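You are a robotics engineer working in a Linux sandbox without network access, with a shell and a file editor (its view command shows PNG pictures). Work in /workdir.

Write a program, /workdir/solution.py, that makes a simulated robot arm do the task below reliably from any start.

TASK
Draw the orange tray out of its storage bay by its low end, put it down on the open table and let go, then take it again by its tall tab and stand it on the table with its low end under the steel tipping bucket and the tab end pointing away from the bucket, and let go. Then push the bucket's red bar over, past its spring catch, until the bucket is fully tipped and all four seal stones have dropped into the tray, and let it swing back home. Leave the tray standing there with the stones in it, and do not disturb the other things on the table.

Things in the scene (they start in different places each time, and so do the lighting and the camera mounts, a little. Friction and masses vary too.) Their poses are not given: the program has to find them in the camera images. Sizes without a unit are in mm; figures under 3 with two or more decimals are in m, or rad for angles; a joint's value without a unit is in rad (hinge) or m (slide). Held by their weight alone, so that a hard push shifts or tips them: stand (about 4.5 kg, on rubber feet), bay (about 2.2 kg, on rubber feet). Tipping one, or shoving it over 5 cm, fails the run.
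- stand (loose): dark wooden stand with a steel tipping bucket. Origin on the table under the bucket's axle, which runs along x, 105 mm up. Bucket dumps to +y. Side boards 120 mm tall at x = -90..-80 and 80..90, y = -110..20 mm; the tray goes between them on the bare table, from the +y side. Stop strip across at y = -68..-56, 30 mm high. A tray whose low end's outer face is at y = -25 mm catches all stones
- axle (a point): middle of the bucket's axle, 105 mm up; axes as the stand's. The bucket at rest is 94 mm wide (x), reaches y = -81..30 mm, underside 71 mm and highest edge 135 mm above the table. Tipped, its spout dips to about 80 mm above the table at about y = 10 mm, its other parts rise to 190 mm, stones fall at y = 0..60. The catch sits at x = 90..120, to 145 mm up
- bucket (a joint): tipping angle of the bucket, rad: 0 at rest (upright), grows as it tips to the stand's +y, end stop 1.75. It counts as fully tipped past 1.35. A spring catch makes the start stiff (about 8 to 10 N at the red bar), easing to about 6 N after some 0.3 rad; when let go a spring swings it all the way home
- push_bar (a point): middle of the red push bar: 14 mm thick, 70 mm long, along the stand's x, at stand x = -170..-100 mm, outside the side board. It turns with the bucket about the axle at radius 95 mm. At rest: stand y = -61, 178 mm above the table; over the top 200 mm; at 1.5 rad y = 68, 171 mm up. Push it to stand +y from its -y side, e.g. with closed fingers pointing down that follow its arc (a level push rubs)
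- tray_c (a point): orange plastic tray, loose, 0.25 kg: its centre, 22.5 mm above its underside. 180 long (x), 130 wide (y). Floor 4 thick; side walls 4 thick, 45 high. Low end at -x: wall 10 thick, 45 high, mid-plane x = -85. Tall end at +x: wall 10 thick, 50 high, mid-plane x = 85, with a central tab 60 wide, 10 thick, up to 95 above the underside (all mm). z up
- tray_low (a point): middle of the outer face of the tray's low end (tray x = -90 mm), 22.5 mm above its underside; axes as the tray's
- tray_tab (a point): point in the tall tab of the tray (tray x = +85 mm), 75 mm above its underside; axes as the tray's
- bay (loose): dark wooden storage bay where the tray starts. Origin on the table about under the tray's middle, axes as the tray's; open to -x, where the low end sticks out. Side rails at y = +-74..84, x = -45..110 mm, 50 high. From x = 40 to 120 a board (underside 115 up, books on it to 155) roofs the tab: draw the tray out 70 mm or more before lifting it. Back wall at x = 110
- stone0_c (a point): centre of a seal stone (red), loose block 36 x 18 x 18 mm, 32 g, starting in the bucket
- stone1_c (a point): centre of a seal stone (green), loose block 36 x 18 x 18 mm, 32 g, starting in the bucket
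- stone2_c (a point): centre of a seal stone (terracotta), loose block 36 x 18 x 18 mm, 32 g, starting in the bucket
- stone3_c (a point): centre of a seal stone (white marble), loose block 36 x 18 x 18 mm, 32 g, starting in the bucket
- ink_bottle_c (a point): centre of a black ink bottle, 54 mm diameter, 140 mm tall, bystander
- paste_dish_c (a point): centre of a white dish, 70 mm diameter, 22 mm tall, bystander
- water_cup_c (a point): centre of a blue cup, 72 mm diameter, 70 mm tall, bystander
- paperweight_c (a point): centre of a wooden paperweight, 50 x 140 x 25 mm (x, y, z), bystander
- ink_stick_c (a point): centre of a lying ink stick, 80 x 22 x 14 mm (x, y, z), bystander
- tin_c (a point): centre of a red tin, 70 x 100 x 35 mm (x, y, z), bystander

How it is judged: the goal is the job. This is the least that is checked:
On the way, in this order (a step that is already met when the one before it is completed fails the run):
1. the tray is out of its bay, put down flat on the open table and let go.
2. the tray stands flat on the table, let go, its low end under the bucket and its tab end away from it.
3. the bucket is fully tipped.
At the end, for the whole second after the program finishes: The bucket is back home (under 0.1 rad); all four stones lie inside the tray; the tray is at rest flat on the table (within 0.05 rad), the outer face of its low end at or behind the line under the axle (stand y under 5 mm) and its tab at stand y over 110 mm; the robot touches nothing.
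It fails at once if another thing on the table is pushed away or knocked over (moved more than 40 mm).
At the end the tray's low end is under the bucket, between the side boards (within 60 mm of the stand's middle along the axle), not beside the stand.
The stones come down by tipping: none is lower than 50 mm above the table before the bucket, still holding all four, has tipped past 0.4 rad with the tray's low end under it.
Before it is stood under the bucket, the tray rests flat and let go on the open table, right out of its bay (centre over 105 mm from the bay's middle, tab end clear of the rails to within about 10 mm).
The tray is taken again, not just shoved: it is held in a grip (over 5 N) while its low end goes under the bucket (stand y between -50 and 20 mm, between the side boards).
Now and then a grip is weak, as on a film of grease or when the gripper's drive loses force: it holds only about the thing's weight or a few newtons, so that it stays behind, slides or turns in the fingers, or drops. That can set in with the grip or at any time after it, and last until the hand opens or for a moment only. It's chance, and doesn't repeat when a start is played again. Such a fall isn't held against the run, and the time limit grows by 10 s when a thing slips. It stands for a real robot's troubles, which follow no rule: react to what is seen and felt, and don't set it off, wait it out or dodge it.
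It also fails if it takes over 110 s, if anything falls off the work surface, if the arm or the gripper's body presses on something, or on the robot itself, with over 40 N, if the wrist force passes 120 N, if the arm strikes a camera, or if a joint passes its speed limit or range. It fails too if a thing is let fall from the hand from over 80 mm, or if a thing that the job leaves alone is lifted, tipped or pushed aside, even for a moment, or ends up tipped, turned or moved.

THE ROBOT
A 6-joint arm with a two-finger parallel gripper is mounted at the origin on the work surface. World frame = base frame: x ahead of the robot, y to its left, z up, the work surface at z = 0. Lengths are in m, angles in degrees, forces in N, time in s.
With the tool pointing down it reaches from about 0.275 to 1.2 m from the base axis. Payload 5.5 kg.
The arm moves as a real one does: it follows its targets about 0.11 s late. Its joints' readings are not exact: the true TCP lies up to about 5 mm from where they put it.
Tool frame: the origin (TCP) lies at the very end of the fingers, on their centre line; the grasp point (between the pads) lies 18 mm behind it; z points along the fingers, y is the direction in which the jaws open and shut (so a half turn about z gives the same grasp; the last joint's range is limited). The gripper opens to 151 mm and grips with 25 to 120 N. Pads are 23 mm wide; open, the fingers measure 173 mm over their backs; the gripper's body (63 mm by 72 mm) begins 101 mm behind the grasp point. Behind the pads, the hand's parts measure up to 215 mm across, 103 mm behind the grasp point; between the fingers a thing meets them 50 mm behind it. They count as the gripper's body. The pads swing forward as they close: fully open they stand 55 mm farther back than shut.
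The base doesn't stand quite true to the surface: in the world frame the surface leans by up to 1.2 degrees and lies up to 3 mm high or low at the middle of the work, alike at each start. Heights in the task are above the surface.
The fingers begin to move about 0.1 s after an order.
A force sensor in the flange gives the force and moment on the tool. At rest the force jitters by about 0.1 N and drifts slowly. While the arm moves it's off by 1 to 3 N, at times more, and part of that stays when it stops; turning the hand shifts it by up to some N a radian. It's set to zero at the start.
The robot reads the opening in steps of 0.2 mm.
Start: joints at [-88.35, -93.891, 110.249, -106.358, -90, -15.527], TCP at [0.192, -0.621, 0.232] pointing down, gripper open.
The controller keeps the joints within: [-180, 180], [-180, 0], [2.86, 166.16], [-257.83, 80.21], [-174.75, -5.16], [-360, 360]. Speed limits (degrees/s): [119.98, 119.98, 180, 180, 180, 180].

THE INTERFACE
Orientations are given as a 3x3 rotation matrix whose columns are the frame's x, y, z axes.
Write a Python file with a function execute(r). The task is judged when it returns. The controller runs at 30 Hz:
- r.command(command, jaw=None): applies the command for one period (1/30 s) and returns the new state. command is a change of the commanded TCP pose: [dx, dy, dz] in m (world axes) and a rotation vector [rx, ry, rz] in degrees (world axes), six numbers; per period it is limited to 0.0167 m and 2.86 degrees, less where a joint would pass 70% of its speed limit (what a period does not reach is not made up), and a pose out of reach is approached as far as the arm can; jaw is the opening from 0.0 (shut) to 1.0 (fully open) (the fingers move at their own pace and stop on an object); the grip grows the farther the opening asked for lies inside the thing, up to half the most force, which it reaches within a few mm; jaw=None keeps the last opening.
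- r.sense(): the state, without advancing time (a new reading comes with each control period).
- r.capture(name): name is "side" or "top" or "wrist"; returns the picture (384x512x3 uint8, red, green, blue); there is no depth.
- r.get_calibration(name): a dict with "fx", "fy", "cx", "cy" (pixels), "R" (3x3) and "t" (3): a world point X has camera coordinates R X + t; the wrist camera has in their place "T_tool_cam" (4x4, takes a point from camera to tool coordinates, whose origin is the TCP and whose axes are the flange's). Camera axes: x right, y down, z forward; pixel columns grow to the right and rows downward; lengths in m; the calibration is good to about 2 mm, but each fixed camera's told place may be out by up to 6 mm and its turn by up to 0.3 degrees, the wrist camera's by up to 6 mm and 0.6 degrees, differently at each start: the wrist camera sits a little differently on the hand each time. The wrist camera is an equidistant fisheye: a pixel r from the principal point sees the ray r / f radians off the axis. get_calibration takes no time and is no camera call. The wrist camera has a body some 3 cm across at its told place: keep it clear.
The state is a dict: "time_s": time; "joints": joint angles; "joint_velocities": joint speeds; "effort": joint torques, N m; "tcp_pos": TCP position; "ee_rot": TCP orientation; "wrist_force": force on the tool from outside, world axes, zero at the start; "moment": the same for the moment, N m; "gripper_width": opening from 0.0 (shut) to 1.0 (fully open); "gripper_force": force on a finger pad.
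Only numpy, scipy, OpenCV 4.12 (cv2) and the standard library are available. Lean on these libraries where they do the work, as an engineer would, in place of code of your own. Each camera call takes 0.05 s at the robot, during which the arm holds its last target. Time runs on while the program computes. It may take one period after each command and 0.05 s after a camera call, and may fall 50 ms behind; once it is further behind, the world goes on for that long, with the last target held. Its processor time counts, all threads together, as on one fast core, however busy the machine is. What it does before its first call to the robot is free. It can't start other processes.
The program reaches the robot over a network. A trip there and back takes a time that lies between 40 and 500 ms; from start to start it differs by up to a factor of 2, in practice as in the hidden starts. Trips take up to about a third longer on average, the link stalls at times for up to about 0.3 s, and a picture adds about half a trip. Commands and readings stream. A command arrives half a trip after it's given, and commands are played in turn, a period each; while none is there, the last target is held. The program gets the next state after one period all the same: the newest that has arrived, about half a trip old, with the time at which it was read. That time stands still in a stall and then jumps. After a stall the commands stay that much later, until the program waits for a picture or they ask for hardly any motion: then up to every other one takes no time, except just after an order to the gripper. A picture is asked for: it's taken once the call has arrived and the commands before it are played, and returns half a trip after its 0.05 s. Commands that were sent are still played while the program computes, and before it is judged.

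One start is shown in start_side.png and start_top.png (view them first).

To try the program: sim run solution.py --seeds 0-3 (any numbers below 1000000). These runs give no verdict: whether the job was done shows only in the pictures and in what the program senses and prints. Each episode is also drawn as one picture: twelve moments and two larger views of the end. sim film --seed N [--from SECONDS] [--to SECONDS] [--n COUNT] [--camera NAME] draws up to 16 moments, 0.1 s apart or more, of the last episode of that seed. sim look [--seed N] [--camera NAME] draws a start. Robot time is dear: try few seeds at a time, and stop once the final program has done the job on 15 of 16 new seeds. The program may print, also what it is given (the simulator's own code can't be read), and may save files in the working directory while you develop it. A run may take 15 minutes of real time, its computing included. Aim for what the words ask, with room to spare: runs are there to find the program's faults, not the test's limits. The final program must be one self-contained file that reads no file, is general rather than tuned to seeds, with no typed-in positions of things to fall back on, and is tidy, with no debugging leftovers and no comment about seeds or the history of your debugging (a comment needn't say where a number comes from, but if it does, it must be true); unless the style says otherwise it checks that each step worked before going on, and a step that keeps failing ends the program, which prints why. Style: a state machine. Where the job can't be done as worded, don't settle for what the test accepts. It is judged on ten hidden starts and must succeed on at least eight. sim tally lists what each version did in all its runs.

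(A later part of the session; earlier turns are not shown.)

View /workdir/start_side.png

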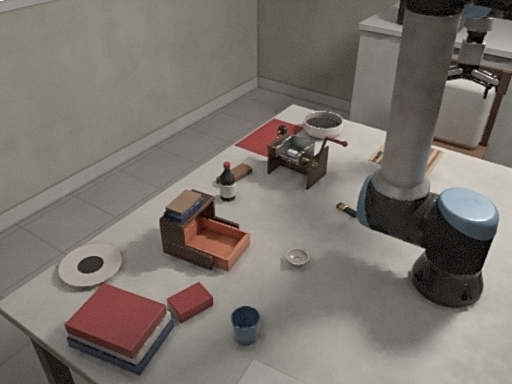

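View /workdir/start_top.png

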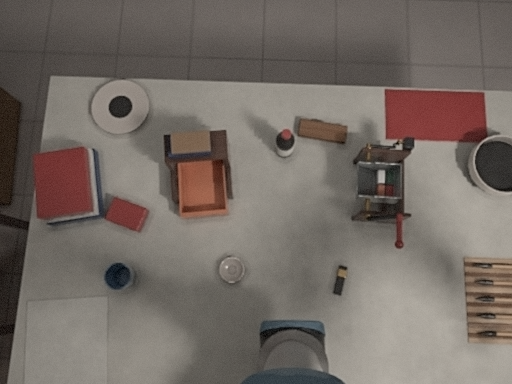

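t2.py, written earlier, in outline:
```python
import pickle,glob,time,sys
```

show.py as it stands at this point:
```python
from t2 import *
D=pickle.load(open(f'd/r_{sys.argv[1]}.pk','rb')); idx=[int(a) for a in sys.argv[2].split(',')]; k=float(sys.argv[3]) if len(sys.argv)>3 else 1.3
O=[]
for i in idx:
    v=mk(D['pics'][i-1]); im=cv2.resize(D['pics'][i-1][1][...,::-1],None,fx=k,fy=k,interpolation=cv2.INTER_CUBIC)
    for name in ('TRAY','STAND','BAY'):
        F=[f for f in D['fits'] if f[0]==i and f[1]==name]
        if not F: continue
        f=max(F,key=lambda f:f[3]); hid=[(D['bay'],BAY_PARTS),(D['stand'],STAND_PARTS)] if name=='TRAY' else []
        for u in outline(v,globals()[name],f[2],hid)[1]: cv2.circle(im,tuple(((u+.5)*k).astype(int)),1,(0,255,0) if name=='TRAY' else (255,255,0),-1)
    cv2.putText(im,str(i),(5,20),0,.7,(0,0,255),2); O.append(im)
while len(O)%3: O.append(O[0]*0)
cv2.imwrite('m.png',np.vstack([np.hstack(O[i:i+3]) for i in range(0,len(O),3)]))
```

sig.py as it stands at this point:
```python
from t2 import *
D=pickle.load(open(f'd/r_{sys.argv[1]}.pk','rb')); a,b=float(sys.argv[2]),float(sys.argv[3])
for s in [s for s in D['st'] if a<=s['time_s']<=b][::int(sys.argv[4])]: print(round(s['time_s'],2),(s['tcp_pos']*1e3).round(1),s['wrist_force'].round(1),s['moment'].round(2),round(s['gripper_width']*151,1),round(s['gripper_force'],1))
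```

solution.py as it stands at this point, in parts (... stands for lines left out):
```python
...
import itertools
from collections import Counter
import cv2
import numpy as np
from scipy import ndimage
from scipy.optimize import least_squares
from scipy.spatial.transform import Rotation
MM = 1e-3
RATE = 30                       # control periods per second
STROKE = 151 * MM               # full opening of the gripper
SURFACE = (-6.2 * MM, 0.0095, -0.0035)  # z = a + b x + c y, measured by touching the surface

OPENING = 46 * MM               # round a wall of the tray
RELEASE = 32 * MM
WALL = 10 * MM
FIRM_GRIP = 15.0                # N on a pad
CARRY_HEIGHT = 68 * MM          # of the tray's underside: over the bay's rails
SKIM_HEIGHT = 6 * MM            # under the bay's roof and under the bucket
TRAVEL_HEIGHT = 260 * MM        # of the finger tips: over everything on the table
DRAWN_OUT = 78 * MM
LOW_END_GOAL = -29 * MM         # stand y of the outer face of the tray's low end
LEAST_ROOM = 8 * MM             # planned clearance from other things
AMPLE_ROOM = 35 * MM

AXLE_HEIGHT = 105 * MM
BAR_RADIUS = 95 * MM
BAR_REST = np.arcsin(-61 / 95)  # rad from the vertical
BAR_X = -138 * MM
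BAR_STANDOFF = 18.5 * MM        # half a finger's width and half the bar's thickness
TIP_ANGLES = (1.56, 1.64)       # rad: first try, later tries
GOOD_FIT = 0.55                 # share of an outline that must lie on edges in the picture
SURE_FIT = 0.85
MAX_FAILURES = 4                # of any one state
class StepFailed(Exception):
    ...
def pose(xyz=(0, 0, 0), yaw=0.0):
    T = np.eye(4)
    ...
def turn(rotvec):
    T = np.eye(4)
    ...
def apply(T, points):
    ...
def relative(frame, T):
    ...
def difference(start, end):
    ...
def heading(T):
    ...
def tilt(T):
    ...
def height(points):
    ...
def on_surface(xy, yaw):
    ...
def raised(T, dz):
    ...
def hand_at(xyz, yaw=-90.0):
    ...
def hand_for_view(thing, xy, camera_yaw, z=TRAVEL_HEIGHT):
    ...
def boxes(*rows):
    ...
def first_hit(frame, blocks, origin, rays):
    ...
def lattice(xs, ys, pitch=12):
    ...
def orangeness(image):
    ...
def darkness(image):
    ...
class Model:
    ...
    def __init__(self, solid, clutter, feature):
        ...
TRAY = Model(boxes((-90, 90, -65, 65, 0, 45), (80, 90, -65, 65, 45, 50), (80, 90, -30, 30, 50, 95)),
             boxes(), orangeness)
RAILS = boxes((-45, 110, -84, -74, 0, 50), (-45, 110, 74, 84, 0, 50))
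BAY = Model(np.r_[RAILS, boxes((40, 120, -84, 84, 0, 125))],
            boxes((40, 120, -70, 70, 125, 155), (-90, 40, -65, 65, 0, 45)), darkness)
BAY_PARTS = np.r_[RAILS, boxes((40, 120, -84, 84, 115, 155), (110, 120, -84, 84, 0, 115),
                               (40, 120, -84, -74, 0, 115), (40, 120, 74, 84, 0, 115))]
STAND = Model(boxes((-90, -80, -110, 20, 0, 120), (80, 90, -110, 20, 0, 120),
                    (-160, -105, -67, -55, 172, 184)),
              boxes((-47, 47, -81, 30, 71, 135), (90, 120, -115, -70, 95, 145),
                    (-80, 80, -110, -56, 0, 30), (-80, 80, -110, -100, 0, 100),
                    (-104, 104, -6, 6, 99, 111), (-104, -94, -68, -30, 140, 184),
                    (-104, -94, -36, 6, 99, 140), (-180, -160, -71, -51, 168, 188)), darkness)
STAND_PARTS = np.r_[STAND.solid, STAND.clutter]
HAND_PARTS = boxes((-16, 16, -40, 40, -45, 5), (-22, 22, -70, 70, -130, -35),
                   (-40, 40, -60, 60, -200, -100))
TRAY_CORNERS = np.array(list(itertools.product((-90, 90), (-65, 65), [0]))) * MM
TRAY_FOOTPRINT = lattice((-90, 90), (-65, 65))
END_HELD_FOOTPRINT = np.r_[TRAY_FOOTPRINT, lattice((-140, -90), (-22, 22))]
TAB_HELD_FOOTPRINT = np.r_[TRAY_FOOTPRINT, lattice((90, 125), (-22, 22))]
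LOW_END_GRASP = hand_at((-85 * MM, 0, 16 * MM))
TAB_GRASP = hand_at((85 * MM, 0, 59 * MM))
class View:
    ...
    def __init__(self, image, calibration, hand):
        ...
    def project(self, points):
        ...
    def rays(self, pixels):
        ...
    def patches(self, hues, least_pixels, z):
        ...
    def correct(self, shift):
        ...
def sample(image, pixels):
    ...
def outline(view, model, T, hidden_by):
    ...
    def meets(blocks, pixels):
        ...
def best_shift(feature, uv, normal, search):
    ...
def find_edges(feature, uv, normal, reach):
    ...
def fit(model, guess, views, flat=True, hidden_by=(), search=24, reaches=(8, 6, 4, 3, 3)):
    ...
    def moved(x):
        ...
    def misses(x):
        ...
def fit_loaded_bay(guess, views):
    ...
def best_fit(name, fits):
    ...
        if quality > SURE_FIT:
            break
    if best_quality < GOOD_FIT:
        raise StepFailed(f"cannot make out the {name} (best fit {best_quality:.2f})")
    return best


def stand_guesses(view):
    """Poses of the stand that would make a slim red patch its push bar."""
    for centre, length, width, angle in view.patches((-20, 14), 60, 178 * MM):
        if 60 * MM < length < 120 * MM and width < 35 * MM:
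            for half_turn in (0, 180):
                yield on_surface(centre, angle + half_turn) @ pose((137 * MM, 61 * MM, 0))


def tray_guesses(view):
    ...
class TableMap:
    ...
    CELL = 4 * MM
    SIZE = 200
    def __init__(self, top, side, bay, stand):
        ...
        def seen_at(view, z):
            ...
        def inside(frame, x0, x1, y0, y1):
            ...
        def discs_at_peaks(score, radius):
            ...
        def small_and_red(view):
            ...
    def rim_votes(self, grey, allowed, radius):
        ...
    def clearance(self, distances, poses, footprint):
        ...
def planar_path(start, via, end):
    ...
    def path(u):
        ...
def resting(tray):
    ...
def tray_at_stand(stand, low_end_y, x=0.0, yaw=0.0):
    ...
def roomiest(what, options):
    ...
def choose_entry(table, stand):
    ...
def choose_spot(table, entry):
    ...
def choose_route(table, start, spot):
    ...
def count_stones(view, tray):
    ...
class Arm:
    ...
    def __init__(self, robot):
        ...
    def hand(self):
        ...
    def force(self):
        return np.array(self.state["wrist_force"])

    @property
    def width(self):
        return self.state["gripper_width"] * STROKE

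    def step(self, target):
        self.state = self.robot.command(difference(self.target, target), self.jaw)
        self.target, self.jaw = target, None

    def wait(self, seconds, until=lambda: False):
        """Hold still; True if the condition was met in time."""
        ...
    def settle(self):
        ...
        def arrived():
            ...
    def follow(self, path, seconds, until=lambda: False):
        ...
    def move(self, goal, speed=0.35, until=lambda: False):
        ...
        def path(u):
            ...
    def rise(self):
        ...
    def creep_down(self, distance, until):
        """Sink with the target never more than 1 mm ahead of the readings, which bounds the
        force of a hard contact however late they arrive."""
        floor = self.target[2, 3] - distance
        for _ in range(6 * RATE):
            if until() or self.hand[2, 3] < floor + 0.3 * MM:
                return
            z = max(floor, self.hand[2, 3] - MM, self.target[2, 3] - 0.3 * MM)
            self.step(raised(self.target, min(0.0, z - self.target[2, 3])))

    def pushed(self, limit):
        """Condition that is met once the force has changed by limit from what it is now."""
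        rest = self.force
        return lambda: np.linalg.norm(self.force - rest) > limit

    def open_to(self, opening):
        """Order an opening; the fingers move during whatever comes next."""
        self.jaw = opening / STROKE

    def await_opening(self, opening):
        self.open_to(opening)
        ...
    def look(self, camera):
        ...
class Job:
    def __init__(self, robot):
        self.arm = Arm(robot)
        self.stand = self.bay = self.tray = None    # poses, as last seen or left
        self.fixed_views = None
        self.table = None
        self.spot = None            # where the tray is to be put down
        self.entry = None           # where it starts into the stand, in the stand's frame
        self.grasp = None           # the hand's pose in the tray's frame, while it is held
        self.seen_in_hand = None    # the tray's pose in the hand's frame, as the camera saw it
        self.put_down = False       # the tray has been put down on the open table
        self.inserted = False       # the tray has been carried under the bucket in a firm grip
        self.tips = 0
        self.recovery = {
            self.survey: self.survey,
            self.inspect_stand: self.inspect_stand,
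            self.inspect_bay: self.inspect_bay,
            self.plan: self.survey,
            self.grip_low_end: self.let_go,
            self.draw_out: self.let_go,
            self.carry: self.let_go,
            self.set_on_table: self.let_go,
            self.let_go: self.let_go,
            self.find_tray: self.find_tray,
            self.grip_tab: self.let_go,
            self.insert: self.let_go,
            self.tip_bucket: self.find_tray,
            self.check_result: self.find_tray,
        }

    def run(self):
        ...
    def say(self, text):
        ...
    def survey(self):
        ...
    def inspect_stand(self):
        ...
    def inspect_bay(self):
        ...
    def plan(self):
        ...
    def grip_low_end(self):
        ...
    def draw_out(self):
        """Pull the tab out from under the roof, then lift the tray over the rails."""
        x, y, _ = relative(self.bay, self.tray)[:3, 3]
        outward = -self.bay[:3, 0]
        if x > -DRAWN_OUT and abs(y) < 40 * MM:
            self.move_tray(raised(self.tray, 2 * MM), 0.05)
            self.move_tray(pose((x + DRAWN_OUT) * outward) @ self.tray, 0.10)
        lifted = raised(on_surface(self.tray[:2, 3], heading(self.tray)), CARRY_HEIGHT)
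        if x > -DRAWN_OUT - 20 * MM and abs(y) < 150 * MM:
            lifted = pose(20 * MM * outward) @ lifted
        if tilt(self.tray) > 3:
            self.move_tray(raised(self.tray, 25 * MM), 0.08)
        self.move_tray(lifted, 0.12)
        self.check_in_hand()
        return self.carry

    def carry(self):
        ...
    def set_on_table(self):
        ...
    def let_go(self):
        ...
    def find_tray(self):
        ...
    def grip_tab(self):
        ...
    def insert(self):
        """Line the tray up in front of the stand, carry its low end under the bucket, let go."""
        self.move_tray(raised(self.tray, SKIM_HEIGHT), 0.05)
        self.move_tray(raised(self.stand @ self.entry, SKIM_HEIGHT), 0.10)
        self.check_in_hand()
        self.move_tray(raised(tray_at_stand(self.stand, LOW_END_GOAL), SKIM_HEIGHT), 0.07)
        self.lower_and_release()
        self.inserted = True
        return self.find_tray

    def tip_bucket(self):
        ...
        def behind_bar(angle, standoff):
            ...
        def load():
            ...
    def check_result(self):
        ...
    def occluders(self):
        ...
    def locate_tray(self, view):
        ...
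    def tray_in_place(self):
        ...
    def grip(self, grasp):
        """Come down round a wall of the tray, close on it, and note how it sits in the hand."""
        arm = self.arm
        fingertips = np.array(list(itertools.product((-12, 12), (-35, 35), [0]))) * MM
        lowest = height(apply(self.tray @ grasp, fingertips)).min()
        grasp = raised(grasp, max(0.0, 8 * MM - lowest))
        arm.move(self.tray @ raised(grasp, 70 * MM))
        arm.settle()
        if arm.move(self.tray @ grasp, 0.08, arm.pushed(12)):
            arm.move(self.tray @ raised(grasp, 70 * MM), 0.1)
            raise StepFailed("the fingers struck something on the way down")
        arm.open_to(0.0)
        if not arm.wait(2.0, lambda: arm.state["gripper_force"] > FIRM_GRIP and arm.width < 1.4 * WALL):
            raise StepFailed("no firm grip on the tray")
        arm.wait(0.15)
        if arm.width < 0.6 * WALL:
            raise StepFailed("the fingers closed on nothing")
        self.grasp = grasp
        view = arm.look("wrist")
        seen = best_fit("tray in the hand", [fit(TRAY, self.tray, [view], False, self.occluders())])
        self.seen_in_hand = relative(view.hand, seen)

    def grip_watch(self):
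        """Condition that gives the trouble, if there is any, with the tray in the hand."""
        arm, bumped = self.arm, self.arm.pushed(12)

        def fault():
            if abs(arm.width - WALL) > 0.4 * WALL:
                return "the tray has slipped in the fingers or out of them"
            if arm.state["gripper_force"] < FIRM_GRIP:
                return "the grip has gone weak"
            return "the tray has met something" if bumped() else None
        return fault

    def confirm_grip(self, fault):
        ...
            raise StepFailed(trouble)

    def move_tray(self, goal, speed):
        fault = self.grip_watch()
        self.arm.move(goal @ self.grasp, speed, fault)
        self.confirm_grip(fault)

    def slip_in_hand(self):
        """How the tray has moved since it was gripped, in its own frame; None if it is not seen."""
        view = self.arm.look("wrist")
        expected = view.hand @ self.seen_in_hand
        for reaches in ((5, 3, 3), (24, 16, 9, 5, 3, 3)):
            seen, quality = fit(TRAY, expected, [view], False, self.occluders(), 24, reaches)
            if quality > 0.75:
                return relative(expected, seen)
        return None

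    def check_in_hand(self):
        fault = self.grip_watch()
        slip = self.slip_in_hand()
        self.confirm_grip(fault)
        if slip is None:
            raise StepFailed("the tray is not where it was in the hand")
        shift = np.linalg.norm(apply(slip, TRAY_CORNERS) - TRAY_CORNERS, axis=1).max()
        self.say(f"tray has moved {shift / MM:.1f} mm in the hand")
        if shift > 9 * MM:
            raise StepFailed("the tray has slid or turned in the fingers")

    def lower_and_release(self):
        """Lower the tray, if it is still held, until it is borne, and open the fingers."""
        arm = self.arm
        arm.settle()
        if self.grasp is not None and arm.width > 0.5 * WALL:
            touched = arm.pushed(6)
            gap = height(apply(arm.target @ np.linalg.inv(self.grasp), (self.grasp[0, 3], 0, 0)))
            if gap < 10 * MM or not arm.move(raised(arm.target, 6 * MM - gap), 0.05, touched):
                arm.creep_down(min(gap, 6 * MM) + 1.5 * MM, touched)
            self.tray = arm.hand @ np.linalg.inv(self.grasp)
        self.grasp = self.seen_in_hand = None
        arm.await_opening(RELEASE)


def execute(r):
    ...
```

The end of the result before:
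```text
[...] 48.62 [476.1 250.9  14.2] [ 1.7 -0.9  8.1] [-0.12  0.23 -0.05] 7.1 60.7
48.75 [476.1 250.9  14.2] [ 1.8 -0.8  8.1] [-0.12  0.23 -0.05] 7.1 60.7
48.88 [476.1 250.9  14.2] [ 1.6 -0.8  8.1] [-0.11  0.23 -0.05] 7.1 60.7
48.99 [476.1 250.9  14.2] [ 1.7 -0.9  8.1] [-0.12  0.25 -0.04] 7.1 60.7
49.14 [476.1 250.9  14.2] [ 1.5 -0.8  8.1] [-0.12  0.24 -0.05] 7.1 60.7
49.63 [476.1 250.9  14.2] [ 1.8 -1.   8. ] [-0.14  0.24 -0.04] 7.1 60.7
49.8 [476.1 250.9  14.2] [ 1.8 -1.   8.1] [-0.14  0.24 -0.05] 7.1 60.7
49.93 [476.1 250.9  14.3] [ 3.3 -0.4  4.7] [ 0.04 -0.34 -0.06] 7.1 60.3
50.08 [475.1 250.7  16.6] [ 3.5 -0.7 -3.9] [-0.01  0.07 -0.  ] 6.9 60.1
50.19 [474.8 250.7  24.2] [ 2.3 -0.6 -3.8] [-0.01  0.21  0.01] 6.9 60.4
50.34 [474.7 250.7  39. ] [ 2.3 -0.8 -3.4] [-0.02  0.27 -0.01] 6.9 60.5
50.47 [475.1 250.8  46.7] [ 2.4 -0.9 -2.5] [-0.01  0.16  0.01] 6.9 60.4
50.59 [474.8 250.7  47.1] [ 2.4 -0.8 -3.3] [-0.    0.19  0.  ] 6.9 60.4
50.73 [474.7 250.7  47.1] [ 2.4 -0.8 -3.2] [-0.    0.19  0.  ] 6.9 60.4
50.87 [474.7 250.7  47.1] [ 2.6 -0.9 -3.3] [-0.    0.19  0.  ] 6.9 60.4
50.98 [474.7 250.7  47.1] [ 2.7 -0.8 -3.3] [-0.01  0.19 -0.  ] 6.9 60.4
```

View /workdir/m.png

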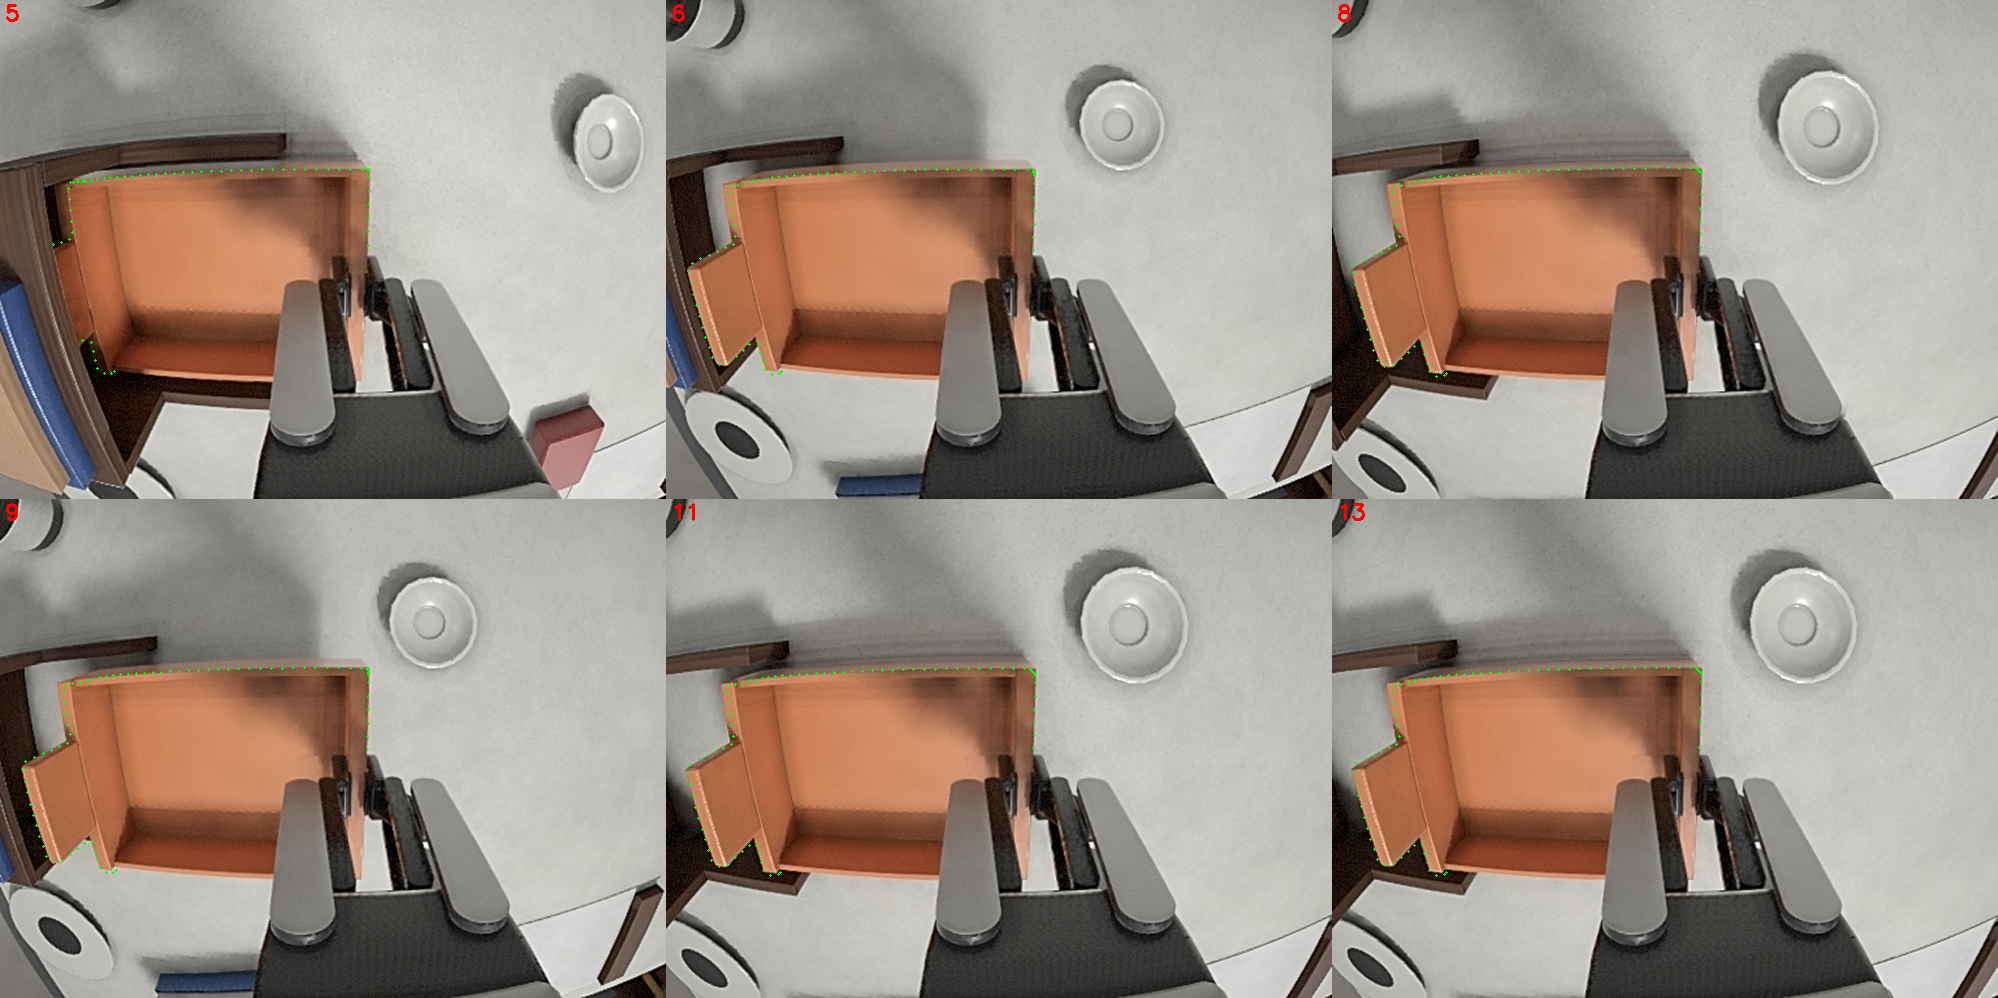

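```bash
cd /workdir; cat > ed.py <<'E'
s=open('solution.py').read()
def rep(a,b):
    global s
    assert s.count(a)>=1,a
    s=s.replace(a,b)
def between(a,b,new):
    global s
    i=s.index(a); j=s.index(b,i); s=s[:i]+new+s[j:]
def save(): open('solution.py','w').write(s)
E
python3 - <<'E'
exec(open('ed.py').read())
rep("def stand_guesses",'''def outline_motion(before, after, uv, normal):
    """Pixels by which the worst side of the tray's outline has moved between two pictures."""
    edges, strength = find_edges(before.features[orangeness], uv, normal, 12)
    edges, normal = edges[strength > 0.5].astype(np.float32), normal[strength > 0.5]
    if len(edges) < 15:
        return np.inf
    first, second = (np.clip(600 * np.log((v.image[..., 0] + 30) / (v.image[..., 1] + 30)), 0, 180)
                     .astype(np.uint8) for v in (before, after))
    moved, found, _ = cv2.calcOpticalFlowPyrLK(first, second, edges, None, winSize=(17, 17),
                                               maxLevel=2, minEigThreshold=1e-7)
    motion = np.where(found.ravel(), np.abs(((moved - edges) * normal).sum(1)), 50.0)
    side = np.round(np.arctan2(normal[:, 1], normal[:, 0]) / (np.pi / 2)) % 4
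    return max(np.median(motion[side == k]) for k in range(4) if k == np.bincount(side.astype(int)).argmax() or np.sum(side == k) >= 8)


def stand_guesses''')
between("    def slip_in_hand","    def lower_and_release",'''    def check_in_hand(self):
        """Compare the tray in the wrist picture with how it looked when it was gripped."""
        fault = self.grip_watch()
        before, uv, normal = self.first_sight
        motion = outline_motion(before, self.arm.look("wrist"), uv, normal)
        self.confirm_grip(fault)
        self.say(f"tray has moved {motion:.1f} px in the hand")
        if motion > MAX_SLIP:
            raise StepFailed("the tray has slid or turned in the fingers")

''')
between('''        seen = best_fit("tray in the hand"''',"    def grip_watch",'''        _, uv, normal = outline(view, TRAY, self.tray, self.occluders())
        self.first_sight = view, uv, normal

''')
rep("self.seen_in_hand = None    # the tray's pose in the hand's frame, as the camera saw it","self.first_sight = None     # wrist view of the tray just gripped, and its outline there")
rep("self.grasp = self.seen_in_hand = None","self.grasp = None")
rep("WALL = 10 * MM\n","ON_WALL = (4 * MM, 11.5 * MM)   # opening read with a 10 mm wall pressed into the pads\nMAX_SLIP = 5.0                  # px in the wrist picture\n")
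between('''        if not arm.wait(2.0, lambda: arm.state["gripper_force"]''',"        self.grasp = grasp",'''        if not arm.wait(1.8, lambda: arm.grip_force > FIRM_GRIP and arm.width < ON_WALL[1]):
            raise StepFailed("no firm grip on the tray")
        arm.wait(0.1)
        if arm.width < ON_WALL[0]:
            raise StepFailed("the fingers closed on nothing")
''')
rep("abs(arm.width - WALL) > 0.4 * WALL","not ON_WALL[0] < arm.width < ON_WALL[1]")
rep('arm.state["gripper_force"] < FIRM','arm.grip_force < FIRM')
rep("    def step(self",'''    @property
    def grip_force(self):
        return self.state["gripper_force"]

    def step(self''')
rep("arm.width > 0.5 * WALL","arm.width > ON_WALL[0]")
between("    def pushed(","    def open_to",'''    def pushed(self, level, upright):
        """Condition met once the level or the upright force has changed by so much from now."""
        rest = self.force
        return lambda: np.linalg.norm((self.force - rest) / (level, level, upright)) > 1

''')
rep("arm.pushed(12)):","arm.pushed(12, 12)):"); rep("self.arm.pushed(12)","self.arm.pushed(12, 25)"); rep("arm.pushed(6)","arm.pushed(12, 7)")
rep("never more than 1 mm","never more than 1.5 mm"); rep("self.hand[2, 3] - MM,","self.hand[2, 3] - 1.5 * MM,"); rep("floor + 0.3 * MM","floor + 0.7 * MM")
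rep("min(gap, 6 * MM) + 1.5 * MM","min(gap, 6 * MM)")
rep("DRAWN_OUT = 78","DRAWN_OUT = 75")
between("        if x > -DRAWN_OUT - 20","        if tilt(self.tray) > 3:\n            self.move_tray",'''        if abs(y) < 150 * MM:
            lifted = pose(np.clip(x + DRAWN_OUT + 20 * MM, 0, 20 * MM) * outward) @ lifted
''')
save()
E
cat > t6.py <<'E'
from t2 import *
for tag in ('82857','38291'):
    D=pickle.load(open(f'd/r_{tag}.pk','rb')); V=[None]+[mk(l) for l in D['pics']]
    for a,b in ((5,6),(8,9),(5,8),(6,9),(11,13)):
        _,uv,n=outline(V[a],TRAY,V[a].hand@np.linalg.inv(LOW_END_GRASP),[(D['bay'],BAY_PARTS)])
        r=[outline_motion(V[a],V[b],uv,n)]
        for sh in ((4,0),(0,6),(15,0),(0,30),(70,0)):
            l=list(D['pics'][b-1]); l[1]=np.roll(l[1],sh,(1,0)); r.append(outline_motion(V[a],mk(l),uv,n))
        print(tag,a,b,len(uv),np.round(r,1))
E
python3 t6.py
```

```text
82857 5 6 61 [39.5 37.5 39.9 38.8 50.  61. ]
82857 8 9 78 [ 4.5  7.6  6.9 17.1 31.  52.5]
82857 5 8 61 [50.  50.  50.  50.  50.  61.7]
82857 6 9 78 [ 0.4  4.   5.5 14.9 29.4 53.7]
82857 11 13 78 [ 0.3  4.   5.6 15.  29.5 66. ]
38291 5 6 51 [16.4 17.6 12.8 14.3 50.  68.6]
38291 8 9 78 [ 2.   5.5  6.  16.5 30.  67.3]
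38291 5 8 51 [ 7.  31.8 37.7 32.2 50.  69.9]
38291 6 9 78 [ 0.8  4.4  5.2 15.2 29.1 62. ]
38291 11 13 78 [ 0.1  3.8  6.  14.4 29.9 53.5]
```

```bash
cd /workdir; python3 - <<'E'
exec(open('ed.py').read())
between("    first, second = (np.clip","    moved, found",'''    first, second = (np.interp(v.features[orangeness], (0.1, 0.3), (0, 255)).astype(np.uint8)
                     for v in (before, after))
''')
between("    side = np.round(","def stand_guesses",'''    side = np.round(np.arctan2(normal[:, 1], normal[:, 0]) / (np.pi / 2)) % 4
    return max((np.median(motion[side == k]) for k in range(4) if np.sum(side == k) >= 8),
               default=np.inf)


''')
rep('''    if len(edges) < 15:
''','''    if len(edges) == 0:
''')
between('''        view = arm.look("wrist")
        _, uv''',"    def grip_watch","\n")
rep("    def check_in_hand(self):",'''    def note_seat(self):
        """Picture the tray in the hand while it is still too low to have slid down unseen."""
        view = self.arm.look("wrist")
        _, uv, normal = outline(view, TRAY, self.tray, self.occluders())
        self.seat = view, uv, normal

    def check_seat(self):''')
rep("check_in_hand","check_seat"); rep("self.first_sight = None     # wrist view of the tray just gripped, and its outline there","self.seat = None            # wrist view of the tray in the hand, and its outline there")
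rep("self.first_sight","self.seat"); rep("with how it looked when it was gripped","with how it sat in the hand at first")
rep("round a wall of the tray, close on it, and note how it sits in the hand.","round a wall of the tray and close on it.")
rep("        lifted = raised(on_surface","        self.note_seat()\n        lifted = raised(on_surface")
rep("        self.move_tray(raised(self.tray, SKIM_HEIGHT), 0.05)\n","        self.note_seat()\n        self.move_tray(raised(self.tray, SKIM_HEIGHT), 0.05)\n")
rep("MAX_SLIP = 5.0","MAX_SLIP = 6.0")
save()
E
sed -i 's/((5,6),(8,9),(5,8),(6,9),(11,13))/((8,6),(8,9),(6,9),(11,13),(11,9))/' t6.py; python3 t6.py;cat solution.py wrap.txt > dev.py; sim run dev.py --seeds 4
```

```text
82857 8 6 78 [ 1.5  4.9  5.6 15.4 29.6 52.4]
82857 8 9 78 [ 1.5  5.4  5.4 16.  29.1 51.4]
82857 6 9 78 [ 0.5  4.4  5.7 15.2 29.5 53.5]
82857 11 13 78 [ 0.4  3.9  5.5 14.9 29.4 53.7]
82857 11 9 78 [ 1.7  5.3  4.2 16.  28.3 50. ]
38291 8 6 78 [ 1.2  5.1  6.1 15.7 29.4 52.1]
38291 8 9 78 [ 1.7  5.5  5.6 16.1 28.9 52.7]
38291 6 9 78 [ 0.8  4.3  5.1 14.7 29.1 54.1]
38291 11 13 78 [ 0.   3.8  6.  14.4 30.  53.4]
38291 11 9 78 [ 1.6  5.4  6.  16.  29.9 52.8]
seed 4: ran (58.25 s, 1.57 s of it while the program computed)
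  peaks (forces smoothed over 0.04 s; joint_speed as a share of its limit): {'wrist_N': 19.02, 'joint_speed': 0.53}
  printed:
       0.0 s  survey
       0.3 s  inspect_stand
       4.2 s  inspect_bay
       7.2 s  plan
       7.2 s  grip_low_end
      11.1 s  draw_out
      14.5 s  tray has moved 0.9 px in the hand
      14.5 s  carry
      17.7 s  set_on_table
      18.0 s  tray has moved 0.9 px in the hand
      20.6 s  find_tray
      22.8 s  grip_tab
      26.7 s  insert
      34.1 s  tray has moved 1.2 px in the hand
      38.3 s  find_tray
      40.4 s  low end at stand x 1 mm, y -29 mm, turned -0.6 deg
      40.4 s  tip_bucket
      50.7 s  bucket at 1.56 rad, 3.9 N on the bar
      53.0 s  check_result
      56.1 s  low end at stand x 1 mm, y -27 mm, turned -0.7 deg
      56.1 s  done: the stones are in the tray and the bucket is home
    tag 38291 2S:0.17 2S:0.71 2S:0.17 2S:0.71 2S:0.17 2S:0.71 2B:0.78 2T:0.92 3S:0.67 4B:0.92 4T:0.99 4S:0.53 8S:0.72 8T:0.80 9T:0.96 9T:0.80 12S:0.64 12T:0.87 12T:0.88 13T:0.92 13T:0.94 14T:0.85 14T:0.85 14T:0.85 14T:0.92
seed 4 drawn, picture: /workdir/pics/film_56_4.png
1 run
```

```bash
cd /workdir; python3 show.py 38291 3,8,10,11,12,13; python3 sig.py 38291 26 34.5 10; python3 sig.py 38291 43 53 6
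```

View /workdir/m.png

View /workdir/pics/film_56_4.png

```text
26.09 [510.4  80.4  62.2] [ 4.9 -1.9  0.3] [-0.04 -0.14  0.04] 46.0 0.0
26.42 [510.5  80.4  57.4] [ 4.6 -1.8 -0.1] [-0.05 -0.13  0.03] 37.0 0.0
26.76 [511.1  80.3  57.8] [ 4.2 -1.9  5.8] [-0.21  0.01  0.07] 7.7 60.8
27.11 [511.1  80.3  57.8] [ 4.2 -1.9  6. ] [-0.2   0.01  0.06] 7.7 60.8
27.41 [511.1  80.3  57.8] [ 4.2 -1.7  6.1] [-0.18 -0.    0.06] 7.7 60.8
27.77 [511.1  80.3  57.8] [ 4.1 -1.8  6. ] [-0.16 -0.01  0.06] 7.7 60.8
28.1 [511.1  80.3  57.8] [ 4.2 -1.8  6.2] [-0.16 -0.01  0.07] 7.7 60.8
28.43 [511.1  80.3  57.8] [ 4.2 -1.8  6.1] [-0.14  0.01  0.06] 7.7 60.8
29.03 [511.1  80.3  57.8] [ 4.4 -1.7  6. ] [-0.13 -0.01  0.07] 7.7 60.8
29.38 [510.4  80.4  58.3] [ 4.7 -1.8 -1.4] [-0.09 -0.21  0.08] 7.7 59.6
29.72 [510.   80.5  62.7] [ 4.6 -1.9 -2.7] [ 0.15 -0.15  0.05] 7.7 59.5
30.04 [515.7  77.2  62.8] [ 4.3 -1.8 -2.1] [ 0.17 -0.1   0.06] 7.7 59.5
30.36 [530.4  68.4  63. ] [ 4.3 -0.3 -2.8] [ 0.16 -0.11  0.05] 7.7 59.5
30.72 [555.6  53.4  63.3] [ 4.1 -1.4 -1.9] [ 0.16 -0.15  0.04] 7.7 59.5
31.04 [582.8  37.3  63.6] [ 4.1 -0.9 -2.6] [ 0.15 -0.16  0.05] 7.7 59.6
31.38 [611.4  20.4  63.9] [ 4.1 -1.8 -2.5] [ 0.11 -0.17  0.05] 7.7 59.6
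31.7 [634.1   6.9  64.2] [ 4.2 -1.6 -2.1] [ 0.11 -0.18  0.05] 7.7 59.6
32.05 [651.2  -3.3  64.3] [ 4.7 -1.8 -2.1] [ 0.11 -0.17  0.06] 7.7 59.6
32.38 [657.3  -6.9  64.4] [ 4.5 -1.5 -2.9] [ 0.13 -0.18  0.04] 7.7 59.6
32.72 [657.4  -7.   64.4] [ 4.6 -1.2 -2.9] [ 0.14 -0.15  0.04] 7.7 59.6
33.05 [657.4  -7.   64.4] [ 4.5 -1.4 -2.7] [ 0.15 -0.15  0.05] 7.7 59.6
33.38 [657.4  -7.   64.4] [ 4.2 -1.4 -2.9] [ 0.15 -0.14  0.04] 7.7 59.6
33.72 [657.4  -7.   64.4] [ 4.5 -1.4 -2.8] [ 0.14 -0.15  0.04] 7.7 59.6
33.84 [657.4  -7.   64.4] [ 4.5 -1.3 -2.9] [ 0.15 -0.15  0.03] 7.7 59.6
43.01 [ 486.6 -301.7  228.3] [-0.2  1.7  0.4] [ 0.06  0.03 -0.  ] 1.5 0.0
43.18 [ 486.7 -301.7  217.7] [-1.2  1.7  0. ] [ 0.07  0.04 -0.02] 1.5 0.0
43.41 [ 486.6 -301.7  192.8] [-0.9  1.1  0.8] [ 0.06  0.03 -0.01] 1.5 0.0
43.62 [ 486.5 -301.6  170.3] [-0.6  1.8 -0.6] [0.06 0.04 0.  ] 1.5 0.0
43.83 [ 486.4 -301.4  159.9] [ 0.1  1.9 -0.2] [ 0.07  0.02 -0.01] 1.5 0.0
44.02 [ 486.5 -301.6  159.5] [-0.2  1.9 -0. ] [ 0.07  0.02 -0.01] 1.5 0.0
44.22 [ 486.6 -301.4  159.5] [-0.4  1.8 -0.1] [ 0.05  0.01 -0.  ] 1.5 0.0
44.41 [ 486.8 -300.2  159.5] [-0.7  2.  -0. ] [0.04 0.05 0.01] 1.5 0.0
44.62 [ 487.2 -297.   159.5] [-0.3  1.7  0. ] [0.06 0.03 0.01] 1.5 0.0
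44.82 [ 487.9 -292.8  159.5] [-0.7  1.8 -0.3] [ 0.04  0.02 -0.  ] 1.5 0.0
45.01 [ 488.7 -287.7  159.5] [-1.   1.8 -0.1] [0.06 0.05 0.  ] 1.5 0.0
45.21 [ 489.5 -281.9  159.5] [-1.9 -1.6  0.4] [-1.31  0.41 -0.01] 1.5 2.1
45.38 [ 490.3 -278.9  160.6] [-10.  -13.4  10.7] [-5.39  3.62  0.01] 1.5 7.8
45.61 [ 491.  -274.6  161.4] [-5.6 -9.5  5.6] [-4.18  1.83 -0.07] 1.5 6.0
45.82 [ 490.8 -273.2  164.7] [-0.1 -3.2 -4.9] [-1.88 -0.07 -0.08] 1.5 2.4
46.01 [ 490.7 -272.9  166.1] [-0.4 -3.8 -6. ] [-2.09 -0.   -0.07] 1.5 2.6
46.22 [ 490.9 -271.3  167.2] [-0.6 -5.1 -5.6] [-2.5   0.07 -0.08] 1.5 3.2
46.42 [ 491.5 -268.   169.5] [-1.3 -6.5 -3.8] [-3.1   0.4  -0.08] 1.5 4.1
46.61 [ 492.4 -263.2  172.4] [-2.8 -7.8 -0.2] [-3.64  0.84 -0.08] 1.5 4.9
46.83 [ 493.8 -255.7  176.3] [-4.1 -7.4  6.6] [-3.5   1.49 -0.06] 1.5 5.0
47.02 [ 495.3 -247.6  179.6] [-4.8 -8.6 11.4] [-3.73  1.83 -0.06] 1.5 5.4
47.22 [ 497.1 -237.2  181.9] [-2.5 -7.5 10.2] [-3.25  0.59 -0.08] 1.5 4.6
47.42 [ 498.9 -225.5  182.8] [-0.4 -5.5  8. ] [-2.73 -0.03 -0.09] 1.5 3.7
47.62 [ 499.9 -218.2  182.5] [-0.2 -5.3  7.3] [-2.48 -0.17 -0.1 ] 1.5 3.3
47.82 [ 501.6 -206.7  181.1] [ 0.3 -4.   6. ] [-2.09 -0.16 -0.06] 1.5 2.8
48.0 [ 503.2 -195.8  178.5] [-0.2 -3.9  5.6] [-1.82 -0.14 -0.07] 1.5 2.5
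48.22 [ 504.9 -183.9  173.9] [-0.2 -3.6  3.9] [-1.91 -0.08 -0.06] 1.5 2.6
48.38 [ 506.1 -175.8  169.7] [-0.5 -2.9  4.8] [-1.51 -0.04 -0.07] 1.5 2.2
48.61 [ 507.6 -166.7  163.8] [-0.7 -2.2  4.2] [-1.45 -0.03 -0.06] 1.5 2.1
48.81 [ 508.6 -160.3  158.6] [-0.4 -2.3  4.6] [-1.39 -0.02 -0.06] 1.5 2.0
49.0 [ 509.3 -155.8  154.3] [-0.  -2.4  4.3] [-1.39  0.01 -0.04] 1.5 2.0
49.21 [ 509.9 -152.5  150.9] [-0.5 -2.1  4.4] [-1.34  0.01 -0.05] 1.5 1.9
49.42 [ 510.1 -150.9  149. ] [-0.4 -2.   4.9] [-1.27 -0.   -0.05] 1.5 1.8
49.61 [ 510.2 -150.7  148.8] [-0.1 -2.   4.4] [-1.24  0.02 -0.03] 1.5 1.8
49.81 [ 510.2 -150.7  148.7] [-0.2 -2.1  4.3] [-1.32  0.02 -0.05] 1.5 1.9
50.0 [ 510.2 -150.7  148.7] [-0.3 -2.   4.5] [-1.31  0.03 -0.05] 1.5 1.9
50.21 [ 510.2 -150.7  148.7] [-0.2 -2.1  4.6] [-1.3   0.02 -0.05] 1.5 1.9
50.42 [ 510.2 -150.7  148.8] [-0.2 -2.2  4.5] [-1.31  0.02 -0.05] 1.5 1.9
50.62 [ 510.2 -150.7  148.8] [-0.2 -1.8  4.4] [-1.3   0.02 -0.05] 1.5 1.9
50.78 [ 510.2 -150.7  148.8] [-0.2 -2.1  4.4] [-1.29  0.02 -0.05] 1.5 1.8
51.02 [ 510.  -151.2  149.3] [ 0.2 -2.4  3.1] [-1.54 -0.08 -0.07] 1.5 2.2
51.21 [ 509.2 -155.4  153.6] [ 0.8 -6.1 -3.9] [-3.21 -0.35 -0.11] 1.5 4.2
51.42 [ 507.4 -165.5  162.1] [  3.6  -8.1 -10. ] [-4.02 -1.17 -0.18] 1.5 5.0
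51.62 [ 504.6 -180.4  171.2] [-1.8 -4.9 -8.6] [-2.5   0.58 -0.06] 1.5 3.4
51.82 [ 501.4 -200.4  178.5] [-2.3 -2.4 -3.7] [-1.53  0.86 -0.02] 1.5 2.2
52.02 [ 498.1 -223.   181.1] [-1.1 -0.6 -3.2] [-1.17  0.64 -0.02] 1.5 1.7
52.2 [ 495.2 -242.9  178.7] [-0.5  0.9 -1.4] [-0.42  0.26 -0.01] 1.5 0.6
52.4 [ 492.5 -261.1  172.6] [-1.2 -1.4 -3.6] [-1.18  0.4  -0.05] 1.5 1.6
52.62 [ 490.5 -274.3  164.9] [-0.4  1.4 -0. ] [ 0.02  0.01 -0.  ] 1.5 0.0
52.83 [ 489.7 -280.6  160.3] [-0.1  1.9 -0.2] [ 0.04  0.03 -0.01] 1.5 0.0
```

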